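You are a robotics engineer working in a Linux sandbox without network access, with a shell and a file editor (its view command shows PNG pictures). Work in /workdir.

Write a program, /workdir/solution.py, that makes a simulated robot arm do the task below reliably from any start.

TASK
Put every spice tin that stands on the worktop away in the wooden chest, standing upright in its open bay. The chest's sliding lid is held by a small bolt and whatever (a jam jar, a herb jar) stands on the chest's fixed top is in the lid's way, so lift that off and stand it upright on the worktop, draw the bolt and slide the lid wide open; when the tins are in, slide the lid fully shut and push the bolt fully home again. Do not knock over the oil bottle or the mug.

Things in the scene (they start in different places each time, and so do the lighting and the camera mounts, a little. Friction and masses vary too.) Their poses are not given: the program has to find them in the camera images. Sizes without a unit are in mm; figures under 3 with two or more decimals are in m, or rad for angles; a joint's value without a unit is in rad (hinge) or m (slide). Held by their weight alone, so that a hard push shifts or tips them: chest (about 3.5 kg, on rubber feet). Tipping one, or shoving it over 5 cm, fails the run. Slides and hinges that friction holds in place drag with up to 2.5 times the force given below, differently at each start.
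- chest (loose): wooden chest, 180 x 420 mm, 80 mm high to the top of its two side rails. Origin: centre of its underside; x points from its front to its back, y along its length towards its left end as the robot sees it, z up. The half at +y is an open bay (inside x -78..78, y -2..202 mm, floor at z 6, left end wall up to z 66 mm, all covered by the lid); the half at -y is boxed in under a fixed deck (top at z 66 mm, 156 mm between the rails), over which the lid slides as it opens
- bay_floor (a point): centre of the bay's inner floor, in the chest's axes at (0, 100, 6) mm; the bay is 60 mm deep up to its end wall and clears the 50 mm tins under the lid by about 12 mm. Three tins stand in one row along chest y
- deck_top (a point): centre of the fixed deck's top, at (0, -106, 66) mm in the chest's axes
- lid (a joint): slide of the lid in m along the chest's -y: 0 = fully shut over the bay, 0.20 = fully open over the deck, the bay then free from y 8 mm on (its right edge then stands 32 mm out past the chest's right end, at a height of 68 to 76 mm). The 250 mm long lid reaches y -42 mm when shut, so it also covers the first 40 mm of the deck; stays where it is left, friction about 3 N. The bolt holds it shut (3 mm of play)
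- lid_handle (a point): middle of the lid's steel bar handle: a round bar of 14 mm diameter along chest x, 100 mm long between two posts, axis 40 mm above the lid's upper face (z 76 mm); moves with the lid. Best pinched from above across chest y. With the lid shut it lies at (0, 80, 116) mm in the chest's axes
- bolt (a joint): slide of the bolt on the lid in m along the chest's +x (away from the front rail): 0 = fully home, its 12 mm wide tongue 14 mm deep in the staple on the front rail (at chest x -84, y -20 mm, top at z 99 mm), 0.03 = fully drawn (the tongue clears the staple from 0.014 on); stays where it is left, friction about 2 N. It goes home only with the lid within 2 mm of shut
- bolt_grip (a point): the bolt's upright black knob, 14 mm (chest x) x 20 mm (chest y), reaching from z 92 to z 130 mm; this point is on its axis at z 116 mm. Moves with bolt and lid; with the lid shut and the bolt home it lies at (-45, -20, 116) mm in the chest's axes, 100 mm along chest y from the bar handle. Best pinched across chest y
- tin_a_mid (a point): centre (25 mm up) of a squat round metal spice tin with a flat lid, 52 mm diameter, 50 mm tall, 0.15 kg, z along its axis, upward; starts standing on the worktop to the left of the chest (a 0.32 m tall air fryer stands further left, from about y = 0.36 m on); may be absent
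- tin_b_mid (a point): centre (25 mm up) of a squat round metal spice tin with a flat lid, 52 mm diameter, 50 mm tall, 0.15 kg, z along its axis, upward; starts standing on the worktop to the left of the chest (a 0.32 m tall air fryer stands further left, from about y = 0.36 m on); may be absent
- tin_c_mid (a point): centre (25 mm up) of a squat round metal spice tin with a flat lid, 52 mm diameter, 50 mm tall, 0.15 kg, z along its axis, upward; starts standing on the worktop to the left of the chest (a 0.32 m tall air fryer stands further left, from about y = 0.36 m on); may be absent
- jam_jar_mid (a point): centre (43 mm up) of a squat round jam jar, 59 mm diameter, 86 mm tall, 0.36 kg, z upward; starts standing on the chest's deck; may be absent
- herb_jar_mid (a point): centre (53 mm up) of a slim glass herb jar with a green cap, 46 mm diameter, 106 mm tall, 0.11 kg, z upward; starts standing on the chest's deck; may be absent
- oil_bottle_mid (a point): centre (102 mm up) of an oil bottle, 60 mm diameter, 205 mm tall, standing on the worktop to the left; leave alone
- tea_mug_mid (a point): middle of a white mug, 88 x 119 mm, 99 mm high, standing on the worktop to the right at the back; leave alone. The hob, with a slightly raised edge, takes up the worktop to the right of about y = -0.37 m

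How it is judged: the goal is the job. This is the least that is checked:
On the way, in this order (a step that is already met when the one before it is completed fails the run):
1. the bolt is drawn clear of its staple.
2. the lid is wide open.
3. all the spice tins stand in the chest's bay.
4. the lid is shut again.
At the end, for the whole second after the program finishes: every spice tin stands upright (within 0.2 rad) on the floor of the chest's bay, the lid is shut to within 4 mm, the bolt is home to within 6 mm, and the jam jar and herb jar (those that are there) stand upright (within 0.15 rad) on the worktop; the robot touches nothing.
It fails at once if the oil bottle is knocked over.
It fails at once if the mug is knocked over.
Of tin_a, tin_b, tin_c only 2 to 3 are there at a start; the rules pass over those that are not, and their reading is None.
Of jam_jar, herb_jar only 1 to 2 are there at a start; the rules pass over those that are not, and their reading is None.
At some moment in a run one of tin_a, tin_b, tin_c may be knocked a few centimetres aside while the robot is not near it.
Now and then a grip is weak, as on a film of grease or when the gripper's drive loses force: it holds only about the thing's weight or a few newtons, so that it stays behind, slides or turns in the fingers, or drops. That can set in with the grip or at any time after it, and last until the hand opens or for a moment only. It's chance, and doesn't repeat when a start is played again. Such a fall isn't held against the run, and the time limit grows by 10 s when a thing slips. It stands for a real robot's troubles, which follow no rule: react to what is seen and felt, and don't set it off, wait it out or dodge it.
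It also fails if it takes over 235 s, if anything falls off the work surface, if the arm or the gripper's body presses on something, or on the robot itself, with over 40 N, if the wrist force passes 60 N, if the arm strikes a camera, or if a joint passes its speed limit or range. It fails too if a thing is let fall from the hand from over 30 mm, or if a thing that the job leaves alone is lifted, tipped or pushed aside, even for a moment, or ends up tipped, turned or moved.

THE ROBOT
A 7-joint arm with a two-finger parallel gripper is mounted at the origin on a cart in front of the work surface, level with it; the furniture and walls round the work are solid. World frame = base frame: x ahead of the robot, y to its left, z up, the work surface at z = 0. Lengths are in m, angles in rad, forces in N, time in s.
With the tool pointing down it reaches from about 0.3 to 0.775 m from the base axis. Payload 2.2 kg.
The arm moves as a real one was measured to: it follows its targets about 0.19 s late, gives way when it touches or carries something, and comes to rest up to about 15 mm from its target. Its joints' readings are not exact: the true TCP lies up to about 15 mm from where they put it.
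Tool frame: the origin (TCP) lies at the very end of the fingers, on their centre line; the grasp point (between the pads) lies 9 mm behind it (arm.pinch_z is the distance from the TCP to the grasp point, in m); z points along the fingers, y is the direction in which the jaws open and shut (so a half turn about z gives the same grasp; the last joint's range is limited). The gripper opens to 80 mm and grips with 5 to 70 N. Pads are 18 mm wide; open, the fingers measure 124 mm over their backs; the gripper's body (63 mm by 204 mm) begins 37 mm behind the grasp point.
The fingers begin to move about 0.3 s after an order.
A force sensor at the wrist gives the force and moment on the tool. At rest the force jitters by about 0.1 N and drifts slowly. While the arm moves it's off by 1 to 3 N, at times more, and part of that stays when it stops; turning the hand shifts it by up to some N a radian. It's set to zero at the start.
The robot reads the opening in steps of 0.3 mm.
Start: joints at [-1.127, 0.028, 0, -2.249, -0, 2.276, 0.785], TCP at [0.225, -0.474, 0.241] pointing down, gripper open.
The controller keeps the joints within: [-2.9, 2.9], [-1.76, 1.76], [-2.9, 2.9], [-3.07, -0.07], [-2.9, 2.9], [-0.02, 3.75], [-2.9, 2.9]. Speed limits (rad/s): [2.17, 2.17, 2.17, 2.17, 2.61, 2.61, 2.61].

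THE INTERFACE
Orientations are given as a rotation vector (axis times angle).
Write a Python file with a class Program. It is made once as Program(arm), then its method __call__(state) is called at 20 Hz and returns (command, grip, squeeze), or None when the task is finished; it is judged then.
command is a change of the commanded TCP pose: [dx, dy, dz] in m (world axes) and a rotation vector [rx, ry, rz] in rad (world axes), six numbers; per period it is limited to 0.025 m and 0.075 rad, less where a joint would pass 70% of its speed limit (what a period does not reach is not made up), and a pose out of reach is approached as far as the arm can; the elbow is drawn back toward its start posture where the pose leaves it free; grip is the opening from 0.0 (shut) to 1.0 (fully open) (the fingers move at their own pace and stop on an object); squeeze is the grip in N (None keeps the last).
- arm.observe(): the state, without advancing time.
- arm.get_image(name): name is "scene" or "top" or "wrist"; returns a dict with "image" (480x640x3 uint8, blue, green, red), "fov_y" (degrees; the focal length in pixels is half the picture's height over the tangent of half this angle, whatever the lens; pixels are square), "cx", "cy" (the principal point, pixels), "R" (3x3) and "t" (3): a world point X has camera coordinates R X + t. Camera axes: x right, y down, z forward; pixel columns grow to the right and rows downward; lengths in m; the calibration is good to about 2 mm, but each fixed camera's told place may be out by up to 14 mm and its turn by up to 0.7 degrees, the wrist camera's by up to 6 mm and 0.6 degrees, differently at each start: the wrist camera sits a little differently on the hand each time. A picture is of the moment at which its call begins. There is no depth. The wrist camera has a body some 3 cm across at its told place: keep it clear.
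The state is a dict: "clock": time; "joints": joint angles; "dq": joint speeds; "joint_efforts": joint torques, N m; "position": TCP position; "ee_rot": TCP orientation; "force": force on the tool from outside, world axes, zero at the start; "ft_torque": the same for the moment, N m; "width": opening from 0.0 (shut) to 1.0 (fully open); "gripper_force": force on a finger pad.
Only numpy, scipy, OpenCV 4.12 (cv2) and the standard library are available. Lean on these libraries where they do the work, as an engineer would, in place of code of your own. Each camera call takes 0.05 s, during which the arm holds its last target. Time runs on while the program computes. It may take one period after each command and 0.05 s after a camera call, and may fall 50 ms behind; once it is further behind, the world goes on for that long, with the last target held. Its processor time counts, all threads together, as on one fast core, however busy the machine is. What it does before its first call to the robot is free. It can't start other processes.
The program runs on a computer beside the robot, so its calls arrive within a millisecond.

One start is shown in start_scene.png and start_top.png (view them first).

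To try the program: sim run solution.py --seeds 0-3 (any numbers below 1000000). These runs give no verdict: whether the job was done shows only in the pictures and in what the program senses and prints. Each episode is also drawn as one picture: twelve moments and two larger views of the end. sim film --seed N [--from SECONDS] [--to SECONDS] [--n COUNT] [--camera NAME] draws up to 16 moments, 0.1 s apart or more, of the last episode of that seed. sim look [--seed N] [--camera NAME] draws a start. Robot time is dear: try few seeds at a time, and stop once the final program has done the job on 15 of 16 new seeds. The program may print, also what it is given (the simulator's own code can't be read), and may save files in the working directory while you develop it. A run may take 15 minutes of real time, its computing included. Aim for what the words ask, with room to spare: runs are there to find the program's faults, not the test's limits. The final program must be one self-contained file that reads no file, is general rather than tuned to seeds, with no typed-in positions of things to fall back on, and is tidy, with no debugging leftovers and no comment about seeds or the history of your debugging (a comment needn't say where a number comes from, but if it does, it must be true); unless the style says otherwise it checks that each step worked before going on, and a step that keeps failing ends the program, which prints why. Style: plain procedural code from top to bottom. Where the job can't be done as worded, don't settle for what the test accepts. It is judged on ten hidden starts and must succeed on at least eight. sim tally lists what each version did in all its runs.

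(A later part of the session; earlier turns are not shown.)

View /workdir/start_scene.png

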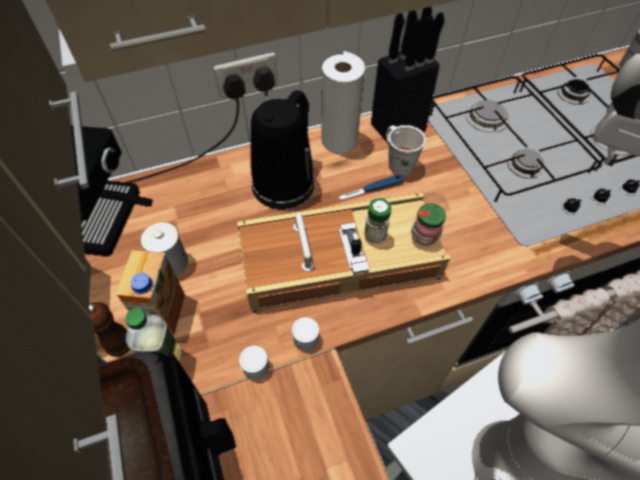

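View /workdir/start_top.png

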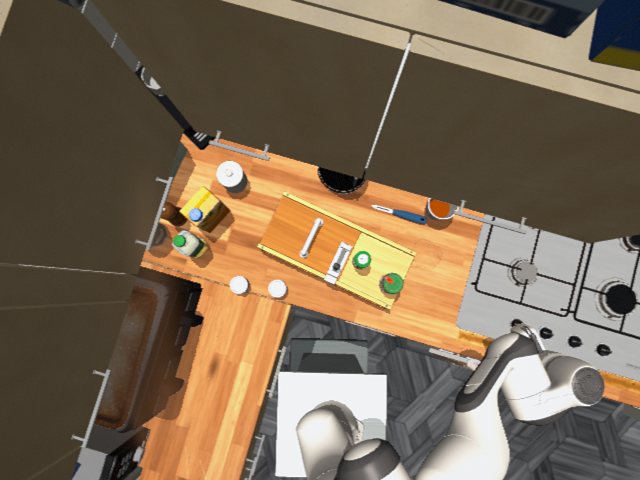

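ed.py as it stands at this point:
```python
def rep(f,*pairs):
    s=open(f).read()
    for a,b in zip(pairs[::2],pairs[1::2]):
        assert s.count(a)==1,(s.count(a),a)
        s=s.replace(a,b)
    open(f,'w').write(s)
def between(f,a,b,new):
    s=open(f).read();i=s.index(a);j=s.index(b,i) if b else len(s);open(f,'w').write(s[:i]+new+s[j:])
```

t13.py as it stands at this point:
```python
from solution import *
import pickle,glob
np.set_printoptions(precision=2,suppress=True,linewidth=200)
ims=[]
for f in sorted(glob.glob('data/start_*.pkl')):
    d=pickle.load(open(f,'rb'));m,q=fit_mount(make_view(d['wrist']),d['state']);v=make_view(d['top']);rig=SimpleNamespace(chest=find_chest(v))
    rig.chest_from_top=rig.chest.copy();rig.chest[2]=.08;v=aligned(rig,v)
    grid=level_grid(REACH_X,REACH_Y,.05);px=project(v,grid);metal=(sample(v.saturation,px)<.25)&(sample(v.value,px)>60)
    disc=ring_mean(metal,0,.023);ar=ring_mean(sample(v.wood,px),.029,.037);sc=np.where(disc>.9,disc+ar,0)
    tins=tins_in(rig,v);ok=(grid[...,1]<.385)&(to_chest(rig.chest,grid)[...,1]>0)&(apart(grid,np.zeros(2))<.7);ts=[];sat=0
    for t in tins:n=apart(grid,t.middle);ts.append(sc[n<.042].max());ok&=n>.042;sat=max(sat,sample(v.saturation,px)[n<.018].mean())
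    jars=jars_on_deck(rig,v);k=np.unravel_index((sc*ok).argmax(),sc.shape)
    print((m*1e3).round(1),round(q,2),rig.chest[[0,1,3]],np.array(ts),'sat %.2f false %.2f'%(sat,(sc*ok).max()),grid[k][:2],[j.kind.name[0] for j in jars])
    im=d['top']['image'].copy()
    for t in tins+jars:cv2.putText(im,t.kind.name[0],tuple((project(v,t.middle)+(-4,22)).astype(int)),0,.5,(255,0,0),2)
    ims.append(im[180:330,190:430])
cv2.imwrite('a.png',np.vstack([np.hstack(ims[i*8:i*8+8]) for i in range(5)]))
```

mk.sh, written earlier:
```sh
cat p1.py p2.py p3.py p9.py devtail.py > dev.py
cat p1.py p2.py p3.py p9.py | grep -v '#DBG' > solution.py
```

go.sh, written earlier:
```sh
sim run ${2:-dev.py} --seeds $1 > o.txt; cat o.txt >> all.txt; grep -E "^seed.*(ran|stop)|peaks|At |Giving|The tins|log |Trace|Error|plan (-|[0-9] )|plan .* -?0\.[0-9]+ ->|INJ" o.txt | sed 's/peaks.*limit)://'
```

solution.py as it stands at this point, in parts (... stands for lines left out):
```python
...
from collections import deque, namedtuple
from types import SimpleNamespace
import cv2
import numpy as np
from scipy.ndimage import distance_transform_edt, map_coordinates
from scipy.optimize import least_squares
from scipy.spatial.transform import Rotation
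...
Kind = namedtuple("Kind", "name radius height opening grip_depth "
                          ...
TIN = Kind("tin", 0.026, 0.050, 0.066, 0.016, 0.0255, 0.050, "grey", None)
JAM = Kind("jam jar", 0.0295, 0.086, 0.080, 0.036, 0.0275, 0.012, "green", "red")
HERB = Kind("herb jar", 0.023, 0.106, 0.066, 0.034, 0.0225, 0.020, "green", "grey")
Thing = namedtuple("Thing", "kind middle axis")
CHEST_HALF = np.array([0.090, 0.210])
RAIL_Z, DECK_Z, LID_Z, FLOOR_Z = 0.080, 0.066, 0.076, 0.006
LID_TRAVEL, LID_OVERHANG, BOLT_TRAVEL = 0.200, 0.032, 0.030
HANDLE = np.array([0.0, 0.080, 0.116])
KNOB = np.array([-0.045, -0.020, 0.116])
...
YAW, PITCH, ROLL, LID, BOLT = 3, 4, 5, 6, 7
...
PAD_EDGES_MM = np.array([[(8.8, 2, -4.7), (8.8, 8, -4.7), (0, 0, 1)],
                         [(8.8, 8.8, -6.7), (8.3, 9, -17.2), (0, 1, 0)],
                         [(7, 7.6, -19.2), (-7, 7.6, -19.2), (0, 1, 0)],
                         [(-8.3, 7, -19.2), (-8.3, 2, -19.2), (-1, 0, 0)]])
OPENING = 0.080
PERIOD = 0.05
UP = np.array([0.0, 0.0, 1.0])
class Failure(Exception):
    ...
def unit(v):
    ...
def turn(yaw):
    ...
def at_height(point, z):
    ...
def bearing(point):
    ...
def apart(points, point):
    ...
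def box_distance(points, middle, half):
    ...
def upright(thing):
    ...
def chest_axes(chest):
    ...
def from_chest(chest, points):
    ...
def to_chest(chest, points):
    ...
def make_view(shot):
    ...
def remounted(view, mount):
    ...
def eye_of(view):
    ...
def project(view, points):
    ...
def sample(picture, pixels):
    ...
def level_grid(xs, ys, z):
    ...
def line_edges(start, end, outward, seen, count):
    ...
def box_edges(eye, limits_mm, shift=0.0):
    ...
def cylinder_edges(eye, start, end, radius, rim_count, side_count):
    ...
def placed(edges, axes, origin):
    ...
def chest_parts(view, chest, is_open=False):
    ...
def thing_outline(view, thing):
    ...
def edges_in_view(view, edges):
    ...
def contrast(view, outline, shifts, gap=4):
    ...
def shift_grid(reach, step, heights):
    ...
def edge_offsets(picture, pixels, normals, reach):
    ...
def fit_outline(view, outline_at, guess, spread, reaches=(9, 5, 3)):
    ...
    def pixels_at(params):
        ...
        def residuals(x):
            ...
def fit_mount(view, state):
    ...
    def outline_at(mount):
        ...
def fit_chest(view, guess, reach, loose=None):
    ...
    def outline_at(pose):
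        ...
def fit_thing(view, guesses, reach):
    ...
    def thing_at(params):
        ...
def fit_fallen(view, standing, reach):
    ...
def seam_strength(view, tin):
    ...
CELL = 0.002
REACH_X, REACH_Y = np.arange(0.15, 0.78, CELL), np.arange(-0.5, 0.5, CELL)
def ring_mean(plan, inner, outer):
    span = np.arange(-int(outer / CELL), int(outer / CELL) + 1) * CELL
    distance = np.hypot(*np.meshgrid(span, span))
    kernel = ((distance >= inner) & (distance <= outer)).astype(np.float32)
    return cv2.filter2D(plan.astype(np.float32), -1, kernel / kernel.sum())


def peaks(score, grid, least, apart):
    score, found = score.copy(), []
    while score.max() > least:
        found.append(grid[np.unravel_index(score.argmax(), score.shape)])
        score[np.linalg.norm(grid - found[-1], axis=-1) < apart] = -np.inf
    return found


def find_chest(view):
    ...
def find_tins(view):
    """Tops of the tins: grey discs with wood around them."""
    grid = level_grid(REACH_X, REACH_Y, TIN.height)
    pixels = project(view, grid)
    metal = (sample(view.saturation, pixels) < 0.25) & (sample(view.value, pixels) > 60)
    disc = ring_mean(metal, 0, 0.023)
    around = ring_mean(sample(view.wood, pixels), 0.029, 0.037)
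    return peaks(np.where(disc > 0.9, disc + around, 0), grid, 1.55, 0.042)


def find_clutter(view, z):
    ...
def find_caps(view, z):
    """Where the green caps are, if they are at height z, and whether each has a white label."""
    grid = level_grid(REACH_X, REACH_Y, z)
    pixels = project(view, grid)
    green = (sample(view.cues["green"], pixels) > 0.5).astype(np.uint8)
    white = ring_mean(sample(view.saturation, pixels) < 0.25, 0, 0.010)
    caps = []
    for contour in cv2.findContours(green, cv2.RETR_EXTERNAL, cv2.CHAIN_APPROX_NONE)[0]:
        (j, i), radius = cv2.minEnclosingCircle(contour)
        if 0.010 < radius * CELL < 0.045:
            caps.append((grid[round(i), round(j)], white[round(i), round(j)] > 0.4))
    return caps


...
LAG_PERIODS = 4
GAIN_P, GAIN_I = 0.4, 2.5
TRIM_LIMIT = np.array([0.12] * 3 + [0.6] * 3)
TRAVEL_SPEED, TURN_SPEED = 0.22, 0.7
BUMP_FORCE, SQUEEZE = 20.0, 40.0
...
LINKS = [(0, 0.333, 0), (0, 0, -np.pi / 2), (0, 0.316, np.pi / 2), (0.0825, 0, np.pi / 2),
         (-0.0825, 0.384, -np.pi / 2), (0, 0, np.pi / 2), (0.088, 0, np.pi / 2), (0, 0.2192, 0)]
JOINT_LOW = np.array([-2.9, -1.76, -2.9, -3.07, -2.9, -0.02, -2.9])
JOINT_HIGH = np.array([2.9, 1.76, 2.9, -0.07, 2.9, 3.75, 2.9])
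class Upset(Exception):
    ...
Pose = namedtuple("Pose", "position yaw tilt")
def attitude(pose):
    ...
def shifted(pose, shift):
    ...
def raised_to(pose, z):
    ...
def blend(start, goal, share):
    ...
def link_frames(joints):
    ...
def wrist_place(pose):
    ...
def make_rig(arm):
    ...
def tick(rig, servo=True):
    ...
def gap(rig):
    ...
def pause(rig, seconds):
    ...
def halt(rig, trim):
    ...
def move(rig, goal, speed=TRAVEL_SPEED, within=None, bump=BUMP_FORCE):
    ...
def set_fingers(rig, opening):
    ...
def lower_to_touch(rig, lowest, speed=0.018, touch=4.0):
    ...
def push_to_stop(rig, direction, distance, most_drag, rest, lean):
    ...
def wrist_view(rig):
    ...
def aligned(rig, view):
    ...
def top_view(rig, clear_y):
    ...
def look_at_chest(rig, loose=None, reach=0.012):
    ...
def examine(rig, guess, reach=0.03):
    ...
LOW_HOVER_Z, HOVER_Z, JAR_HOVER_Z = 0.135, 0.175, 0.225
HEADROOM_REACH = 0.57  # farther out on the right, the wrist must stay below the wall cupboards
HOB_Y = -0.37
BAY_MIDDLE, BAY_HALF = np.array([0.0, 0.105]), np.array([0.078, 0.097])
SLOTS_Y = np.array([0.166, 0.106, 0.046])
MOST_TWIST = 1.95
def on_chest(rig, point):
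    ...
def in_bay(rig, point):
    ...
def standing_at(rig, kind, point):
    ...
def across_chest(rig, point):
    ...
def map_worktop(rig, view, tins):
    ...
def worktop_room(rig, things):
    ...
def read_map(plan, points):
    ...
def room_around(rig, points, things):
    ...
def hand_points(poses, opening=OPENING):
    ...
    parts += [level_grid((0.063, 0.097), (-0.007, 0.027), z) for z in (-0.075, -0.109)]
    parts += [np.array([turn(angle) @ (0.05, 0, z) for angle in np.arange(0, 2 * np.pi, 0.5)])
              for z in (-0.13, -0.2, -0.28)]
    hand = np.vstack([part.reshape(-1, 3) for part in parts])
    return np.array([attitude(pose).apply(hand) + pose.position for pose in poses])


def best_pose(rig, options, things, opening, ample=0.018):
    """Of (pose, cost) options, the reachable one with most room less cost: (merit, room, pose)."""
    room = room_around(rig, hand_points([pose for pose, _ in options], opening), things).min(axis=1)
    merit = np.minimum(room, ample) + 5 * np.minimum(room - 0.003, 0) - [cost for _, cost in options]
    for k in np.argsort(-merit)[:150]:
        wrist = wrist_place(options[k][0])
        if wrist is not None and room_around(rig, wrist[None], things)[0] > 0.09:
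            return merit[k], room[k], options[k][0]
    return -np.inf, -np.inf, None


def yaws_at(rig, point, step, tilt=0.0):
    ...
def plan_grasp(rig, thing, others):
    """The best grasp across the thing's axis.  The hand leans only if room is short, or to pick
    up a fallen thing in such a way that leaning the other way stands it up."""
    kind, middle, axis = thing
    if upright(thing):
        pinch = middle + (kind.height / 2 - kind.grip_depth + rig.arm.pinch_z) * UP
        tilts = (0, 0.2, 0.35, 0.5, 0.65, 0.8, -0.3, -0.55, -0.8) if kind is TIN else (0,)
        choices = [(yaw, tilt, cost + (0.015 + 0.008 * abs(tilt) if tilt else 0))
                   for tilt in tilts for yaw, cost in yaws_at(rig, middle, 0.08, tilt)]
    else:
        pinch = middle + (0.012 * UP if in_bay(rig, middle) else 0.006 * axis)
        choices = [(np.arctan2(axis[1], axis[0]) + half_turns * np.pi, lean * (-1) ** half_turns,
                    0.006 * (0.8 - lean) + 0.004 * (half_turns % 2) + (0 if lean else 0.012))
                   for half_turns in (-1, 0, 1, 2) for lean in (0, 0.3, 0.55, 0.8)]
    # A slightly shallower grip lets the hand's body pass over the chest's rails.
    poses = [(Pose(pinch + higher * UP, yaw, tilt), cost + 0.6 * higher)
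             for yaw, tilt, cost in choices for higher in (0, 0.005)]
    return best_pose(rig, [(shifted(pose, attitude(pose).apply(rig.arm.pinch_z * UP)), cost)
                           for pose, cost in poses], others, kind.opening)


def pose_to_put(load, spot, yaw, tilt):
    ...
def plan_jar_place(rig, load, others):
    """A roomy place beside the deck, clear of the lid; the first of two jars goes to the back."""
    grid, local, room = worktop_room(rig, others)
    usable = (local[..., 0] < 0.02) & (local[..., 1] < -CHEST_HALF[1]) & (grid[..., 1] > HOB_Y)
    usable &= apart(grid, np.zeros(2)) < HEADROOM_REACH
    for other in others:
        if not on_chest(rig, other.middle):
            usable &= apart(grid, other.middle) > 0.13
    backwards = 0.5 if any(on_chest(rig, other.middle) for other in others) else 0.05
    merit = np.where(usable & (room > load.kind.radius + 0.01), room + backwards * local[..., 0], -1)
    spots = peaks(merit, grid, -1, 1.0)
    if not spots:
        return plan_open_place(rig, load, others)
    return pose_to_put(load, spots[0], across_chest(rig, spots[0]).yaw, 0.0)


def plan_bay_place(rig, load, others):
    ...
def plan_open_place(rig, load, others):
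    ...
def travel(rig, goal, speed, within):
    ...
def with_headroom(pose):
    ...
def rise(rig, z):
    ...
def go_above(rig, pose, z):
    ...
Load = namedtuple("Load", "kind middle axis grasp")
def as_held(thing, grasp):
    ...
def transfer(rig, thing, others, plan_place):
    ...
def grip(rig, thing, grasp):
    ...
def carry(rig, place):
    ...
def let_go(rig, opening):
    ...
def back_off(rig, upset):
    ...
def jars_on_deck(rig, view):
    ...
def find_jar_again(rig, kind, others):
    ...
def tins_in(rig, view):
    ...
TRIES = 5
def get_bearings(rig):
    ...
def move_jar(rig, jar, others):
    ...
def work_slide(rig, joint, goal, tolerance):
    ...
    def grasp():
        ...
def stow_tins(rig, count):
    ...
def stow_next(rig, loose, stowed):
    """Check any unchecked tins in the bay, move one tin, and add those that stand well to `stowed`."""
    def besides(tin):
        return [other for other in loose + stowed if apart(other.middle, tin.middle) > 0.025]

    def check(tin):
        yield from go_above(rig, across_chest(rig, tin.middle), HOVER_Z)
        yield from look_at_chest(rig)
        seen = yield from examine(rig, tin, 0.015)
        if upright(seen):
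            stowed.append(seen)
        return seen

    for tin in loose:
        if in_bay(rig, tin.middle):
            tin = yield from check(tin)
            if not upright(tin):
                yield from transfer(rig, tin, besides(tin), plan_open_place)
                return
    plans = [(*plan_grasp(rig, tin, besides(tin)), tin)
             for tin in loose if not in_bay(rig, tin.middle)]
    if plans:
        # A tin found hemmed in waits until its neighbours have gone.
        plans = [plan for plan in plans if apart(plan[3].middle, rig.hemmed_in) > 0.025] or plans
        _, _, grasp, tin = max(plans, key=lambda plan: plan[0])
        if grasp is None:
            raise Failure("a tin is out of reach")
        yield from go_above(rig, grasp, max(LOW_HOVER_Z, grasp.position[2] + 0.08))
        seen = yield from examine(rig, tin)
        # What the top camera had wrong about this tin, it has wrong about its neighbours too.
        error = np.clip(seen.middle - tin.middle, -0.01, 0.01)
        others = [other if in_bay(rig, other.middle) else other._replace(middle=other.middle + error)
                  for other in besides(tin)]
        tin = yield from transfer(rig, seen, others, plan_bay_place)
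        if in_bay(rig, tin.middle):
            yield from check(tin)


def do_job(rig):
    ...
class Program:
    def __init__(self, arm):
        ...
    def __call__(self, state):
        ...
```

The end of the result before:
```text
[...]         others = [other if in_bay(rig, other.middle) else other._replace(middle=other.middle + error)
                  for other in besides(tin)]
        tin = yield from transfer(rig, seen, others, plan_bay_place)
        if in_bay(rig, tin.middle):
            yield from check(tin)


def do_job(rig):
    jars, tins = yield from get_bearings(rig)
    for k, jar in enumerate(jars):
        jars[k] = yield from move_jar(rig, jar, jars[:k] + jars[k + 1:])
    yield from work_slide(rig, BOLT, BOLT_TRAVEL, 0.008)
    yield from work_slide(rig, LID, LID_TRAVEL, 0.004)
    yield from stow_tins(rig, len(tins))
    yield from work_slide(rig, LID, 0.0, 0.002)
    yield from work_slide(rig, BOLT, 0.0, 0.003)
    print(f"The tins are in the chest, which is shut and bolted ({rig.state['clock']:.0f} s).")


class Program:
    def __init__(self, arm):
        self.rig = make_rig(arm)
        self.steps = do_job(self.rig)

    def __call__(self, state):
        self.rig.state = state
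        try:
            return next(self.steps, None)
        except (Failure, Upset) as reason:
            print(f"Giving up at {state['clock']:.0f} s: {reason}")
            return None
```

```bash
cd /workdir && cat > t14.py <<'E'
from solution import *
import pickle,glob
rows=[]
for f in sorted(glob.glob('data/start_*.pkl')):
    d=pickle.load(open(f,'rb'));v=make_view(d['top']);rig=SimpleNamespace(chest=find_chest(v))
    rig.chest_from_top=rig.chest.copy();rig.chest[2]=.08;v=aligned(rig,v)
    z=.066+.096;grid=level_grid(REACH_X,REACH_Y,z);px=project(v,grid)
    for cap,l in find_caps(v,z):
        if on_chest(rig,cap):
            n=apart(grid,cap)<.010;r=(apart(grid,cap)<.021)&(apart(grid,cap)>.017)
            S=sample(v.saturation,px);V=sample(v.value,px);G=sample(v.cues['green'],px)
            rows.append((round(float((G[n]>.5).mean()),2),bool(l),round(float(S[n].mean()),2),round(float(S[r].mean()),2),round(float(V[n].mean()/V[r].mean()),2),f[-7:-4]))
for r in sorted(rows):print(r)
E
python3 t14.py
```

```text
(0.0, True, 0.03, 0.45, 1.49, '915')
(0.0, True, 0.03, 0.52, 1.54, '980')
(0.0, True, 0.03, 0.53, 1.56, '971')
(0.0, True, 0.03, 0.55, 1.56, '912')
(0.0, True, 0.03, 0.56, 1.63, '645')
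(0.0, True, 0.04, 0.55, 1.64, '643')
(0.0, True, 0.05, 0.5, 1.7, '413')
(0.0, True, 0.07, 0.46, 1.6, '022')
(0.0, True, 0.07, 0.49, 1.65, '501')
(0.0, True, 0.07, 0.56, 1.67, '522')
(0.0, True, 0.08, 0.45, 1.61, '808')
(0.0, True, 0.09, 0.45, 1.63, '781')
(0.0, True, 0.09, 0.47, 1.54, '186')
(0.0, True, 0.09, 0.52, 1.8, '924')
(0.0, True, 0.11, 0.51, 1.69, '359')
(0.0, True, 0.12, 0.43, 1.69, '890')
(0.0, True, 0.13, 0.5, 1.72, '509')
(0.0, True, 0.14, 0.44, 1.71, '381')
(0.0, True, 0.18, 0.49, 1.68, '596')
(0.0, True, 0.22, 0.51, 1.96, '550')
(0.01, True, 0.05, 0.5, 1.57, '205')
(0.01, True, 0.07, 0.52, 1.59, '606')
(0.01, True, 0.14, 0.48, 1.66, '356')
(0.03, True, 0.06, 0.49, 1.73, '615')
(0.04, True, 0.04, 0.47, 1.6, '802')
(0.04, True, 0.05, 0.53, 1.57, '206')
(0.06, True, 0.07, 0.43, 1.63, '532')
(0.12, True, 0.05, 0.44, 1.61, '976')
(0.17, False, 0.29, 0.38, 1.56, '348')
(0.58, False, 0.51, 0.45, 1.03, '433')
(0.62, False, 0.54, 0.46, 1.03, '550')
(0.64, False, 0.49, 0.45, 1.0, '186')
(0.64, False, 0.54, 0.47, 1.02, '501')
(0.67, False, 0.45, 0.41, 0.99, '381')
(0.67, False, 0.47, 0.42, 1.0, '915')
(0.68, False, 0.52, 0.46, 1.02, '532')
(0.7, False, 0.48, 0.45, 1.0, '149')
(0.7, False, 0.53, 0.48, 1.0, '413')
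(0.71, False, 0.52, 0.47, 1.0, '748')
(0.71, False, 0.54, 0.47, 1.02, '206')
(0.71, False, 0.54, 0.48, 1.0, '606')
(0.71, False, 0.55, 0.48, 1.02, '645')
(0.72, False, 0.52, 0.46, 0.98, '359')
(0.74, False, 0.53, 0.48, 0.98, '971')
(0.75, False, 0.46, 0.42, 0.98, '565')
(0.77, False, 0.46, 0.43, 0.97, '022')
(0.77, False, 0.47, 0.43, 0.99, '059')
(0.77, False, 0.48, 0.44, 0.98, '119')
(0.77, False, 0.48, 0.46, 0.99, '678')
(0.78, False, 0.43, 0.41, 0.98, '808')
(0.78, False, 0.49, 0.45, 0.86, '333')
(0.78, False, 0.5, 0.46, 0.83, '348')
(0.78, False, 0.52, 0.46, 0.97, '509')
(0.78, False, 0.53, 0.48, 0.97, '615')
(0.78, False, 0.54, 0.48, 0.99, '643')
(0.81, False, 0.52, 0.48, 0.96, '113')
(0.84, False, 0.52, 0.47, 0.96, '485')
(0.84, False, 0.52, 0.48, 0.96, '522')
(0.88, False, 0.51, 0.48, 0.97, '980')
```

```bash
cd /workdir && cat > e.py <<'E'
from ed import *
rep('p1.py','''    white = ring_mean(sample(view.saturation, pixels) < 0.25, 0, 0.010)
''','''    value = sample(view.value, pixels)
    labelled = ring_mean(value, 0, 0.010) > 1.27 * ring_mean(value, 0.017, 0.021)
''')
rep('p1.py','white[round(i), round(j)] > 0.4','labelled[round(i), round(j)]')
rep('p1.py','grid, 1.55, 0.042','grid, 1.62, 0.042')
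rep('p1.py','def peaks(score, grid, least, apart):','def peaks(score, grid, least, spacing):')
rep('p1.py','axis=-1) < apart] = -np.inf','axis=-1) < spacing] = -np.inf')
rep('p3.py','''    room = room_around(rig, hand_points([pose for pose, _ in options], opening), things).min(axis=1)
    merit = np.minimum(room, ample) + 5 * np.minimum(room - 0.003, 0) - [cost for _, cost in options]
''','''    poses, costs = zip(*options)
    room = room_around(rig, hand_points(poses, opening), things).min(axis=1)
    merit = np.minimum(room, ample) + 5 * np.minimum(room - 0.003, 0) - costs
''')
rep('p3.py','wrist_place(options[k][0])','wrist_place(poses[k])')
rep('p3.py','room[k], options[k][0]','room[k], poses[k]')
rep('p3.py','''    merit = np.where(usable & (room > load.kind.radius + 0.01), room + backwards * local[..., 0], -1)
''','''    usable &= room > load.kind.radius + 0.01
    merit = np.where(usable, room + backwards * local[..., 0], -1)
''')
rep('p3.py','Check any unchecked tins in the bay, move one tin, and add those that stand well to `stowed`.','Check any unchecked tins in the bay and move one tin; those that stand well join `stowed`.')
rep('p3.py','''        others = [other if in_bay(rig, other.middle) else other._replace(middle=other.middle + error)
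                  for other in besides(tin)]''','''        others = [other if in_bay(rig, other.middle)
                  else other._replace(middle=other.middle + error) for other in besides(tin)]''')
E
python3 e.py; sh mk.sh; awk 'length>100' solution.py; python3 t13.py | awk '{print $(NF-1),$NF}' | sed 's/.*\] \[/[/' | sort | uniq -c; python3 -m pyflakes solution.py; grep -n "best_pose(" solution.py
```

```text
     13 ['h', 'j']
     10 ['h']
      6 ['j', 'h']
     11 ['j']
781:def best_pose(rig, options, things, opening, ample=0.018):
816:    return best_pose(rig, [(shifted(pose, attitude(pose).apply(rig.arm.pinch_z * UP)), cost)
855:    _, room, pose = best_pose(rig, options, others, TIN.opening, ample=0.003)
883:    _, room, pose = best_pose(rig, options, others, load.kind.opening) if options else (0, -1, None)
```

```bash
cd /workdir && cat > e.py <<'E'
from ed import *
rep('p3.py','''    poses, costs = zip(*options)
''','''    if not options:
        return -np.inf, -np.inf, None
    poses, costs = zip(*options)
''')
rep('p3.py',' if options else (0, -1, None)','')
E
python3 e.py; sh mk.sh; python3 - <<'E'
import re,numpy as np
z=[]
for l in open('/workdir/all.txt'):
    if re.match(r'.*\s tin \d',l):
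        b=re.findall(r'\[([^\]]*)\]',l)
        try:
            p=np.array(b[1].split(),float)
            if abs(p[0])<66 and 20<p[1]<190:z.append(p[2])
        except Exception as e:pass
print(len(z),np.percentile(z,[0,2,10,50,90,98,100]))
E
sh go.sh 8
```

```text
43 [27.8   28.388 28.82  29.9   31.3   31.832 32.   ]
seed 8: ran (140.91 s, 1.81 s of it while the program computed)
   {'wrist_N': 12.58, 'joint_speed': 0.6}
       plan 14 -1.85 0.2 -> [-208.7  163.8   34.2] -0.95 0.2
       plan 15 -1.41 0.8 -> [-247.9  151.1   36.7] -1.41 0.8
    The tins are in the chest, which is shut and bolted (139 s).
    log 510554
```

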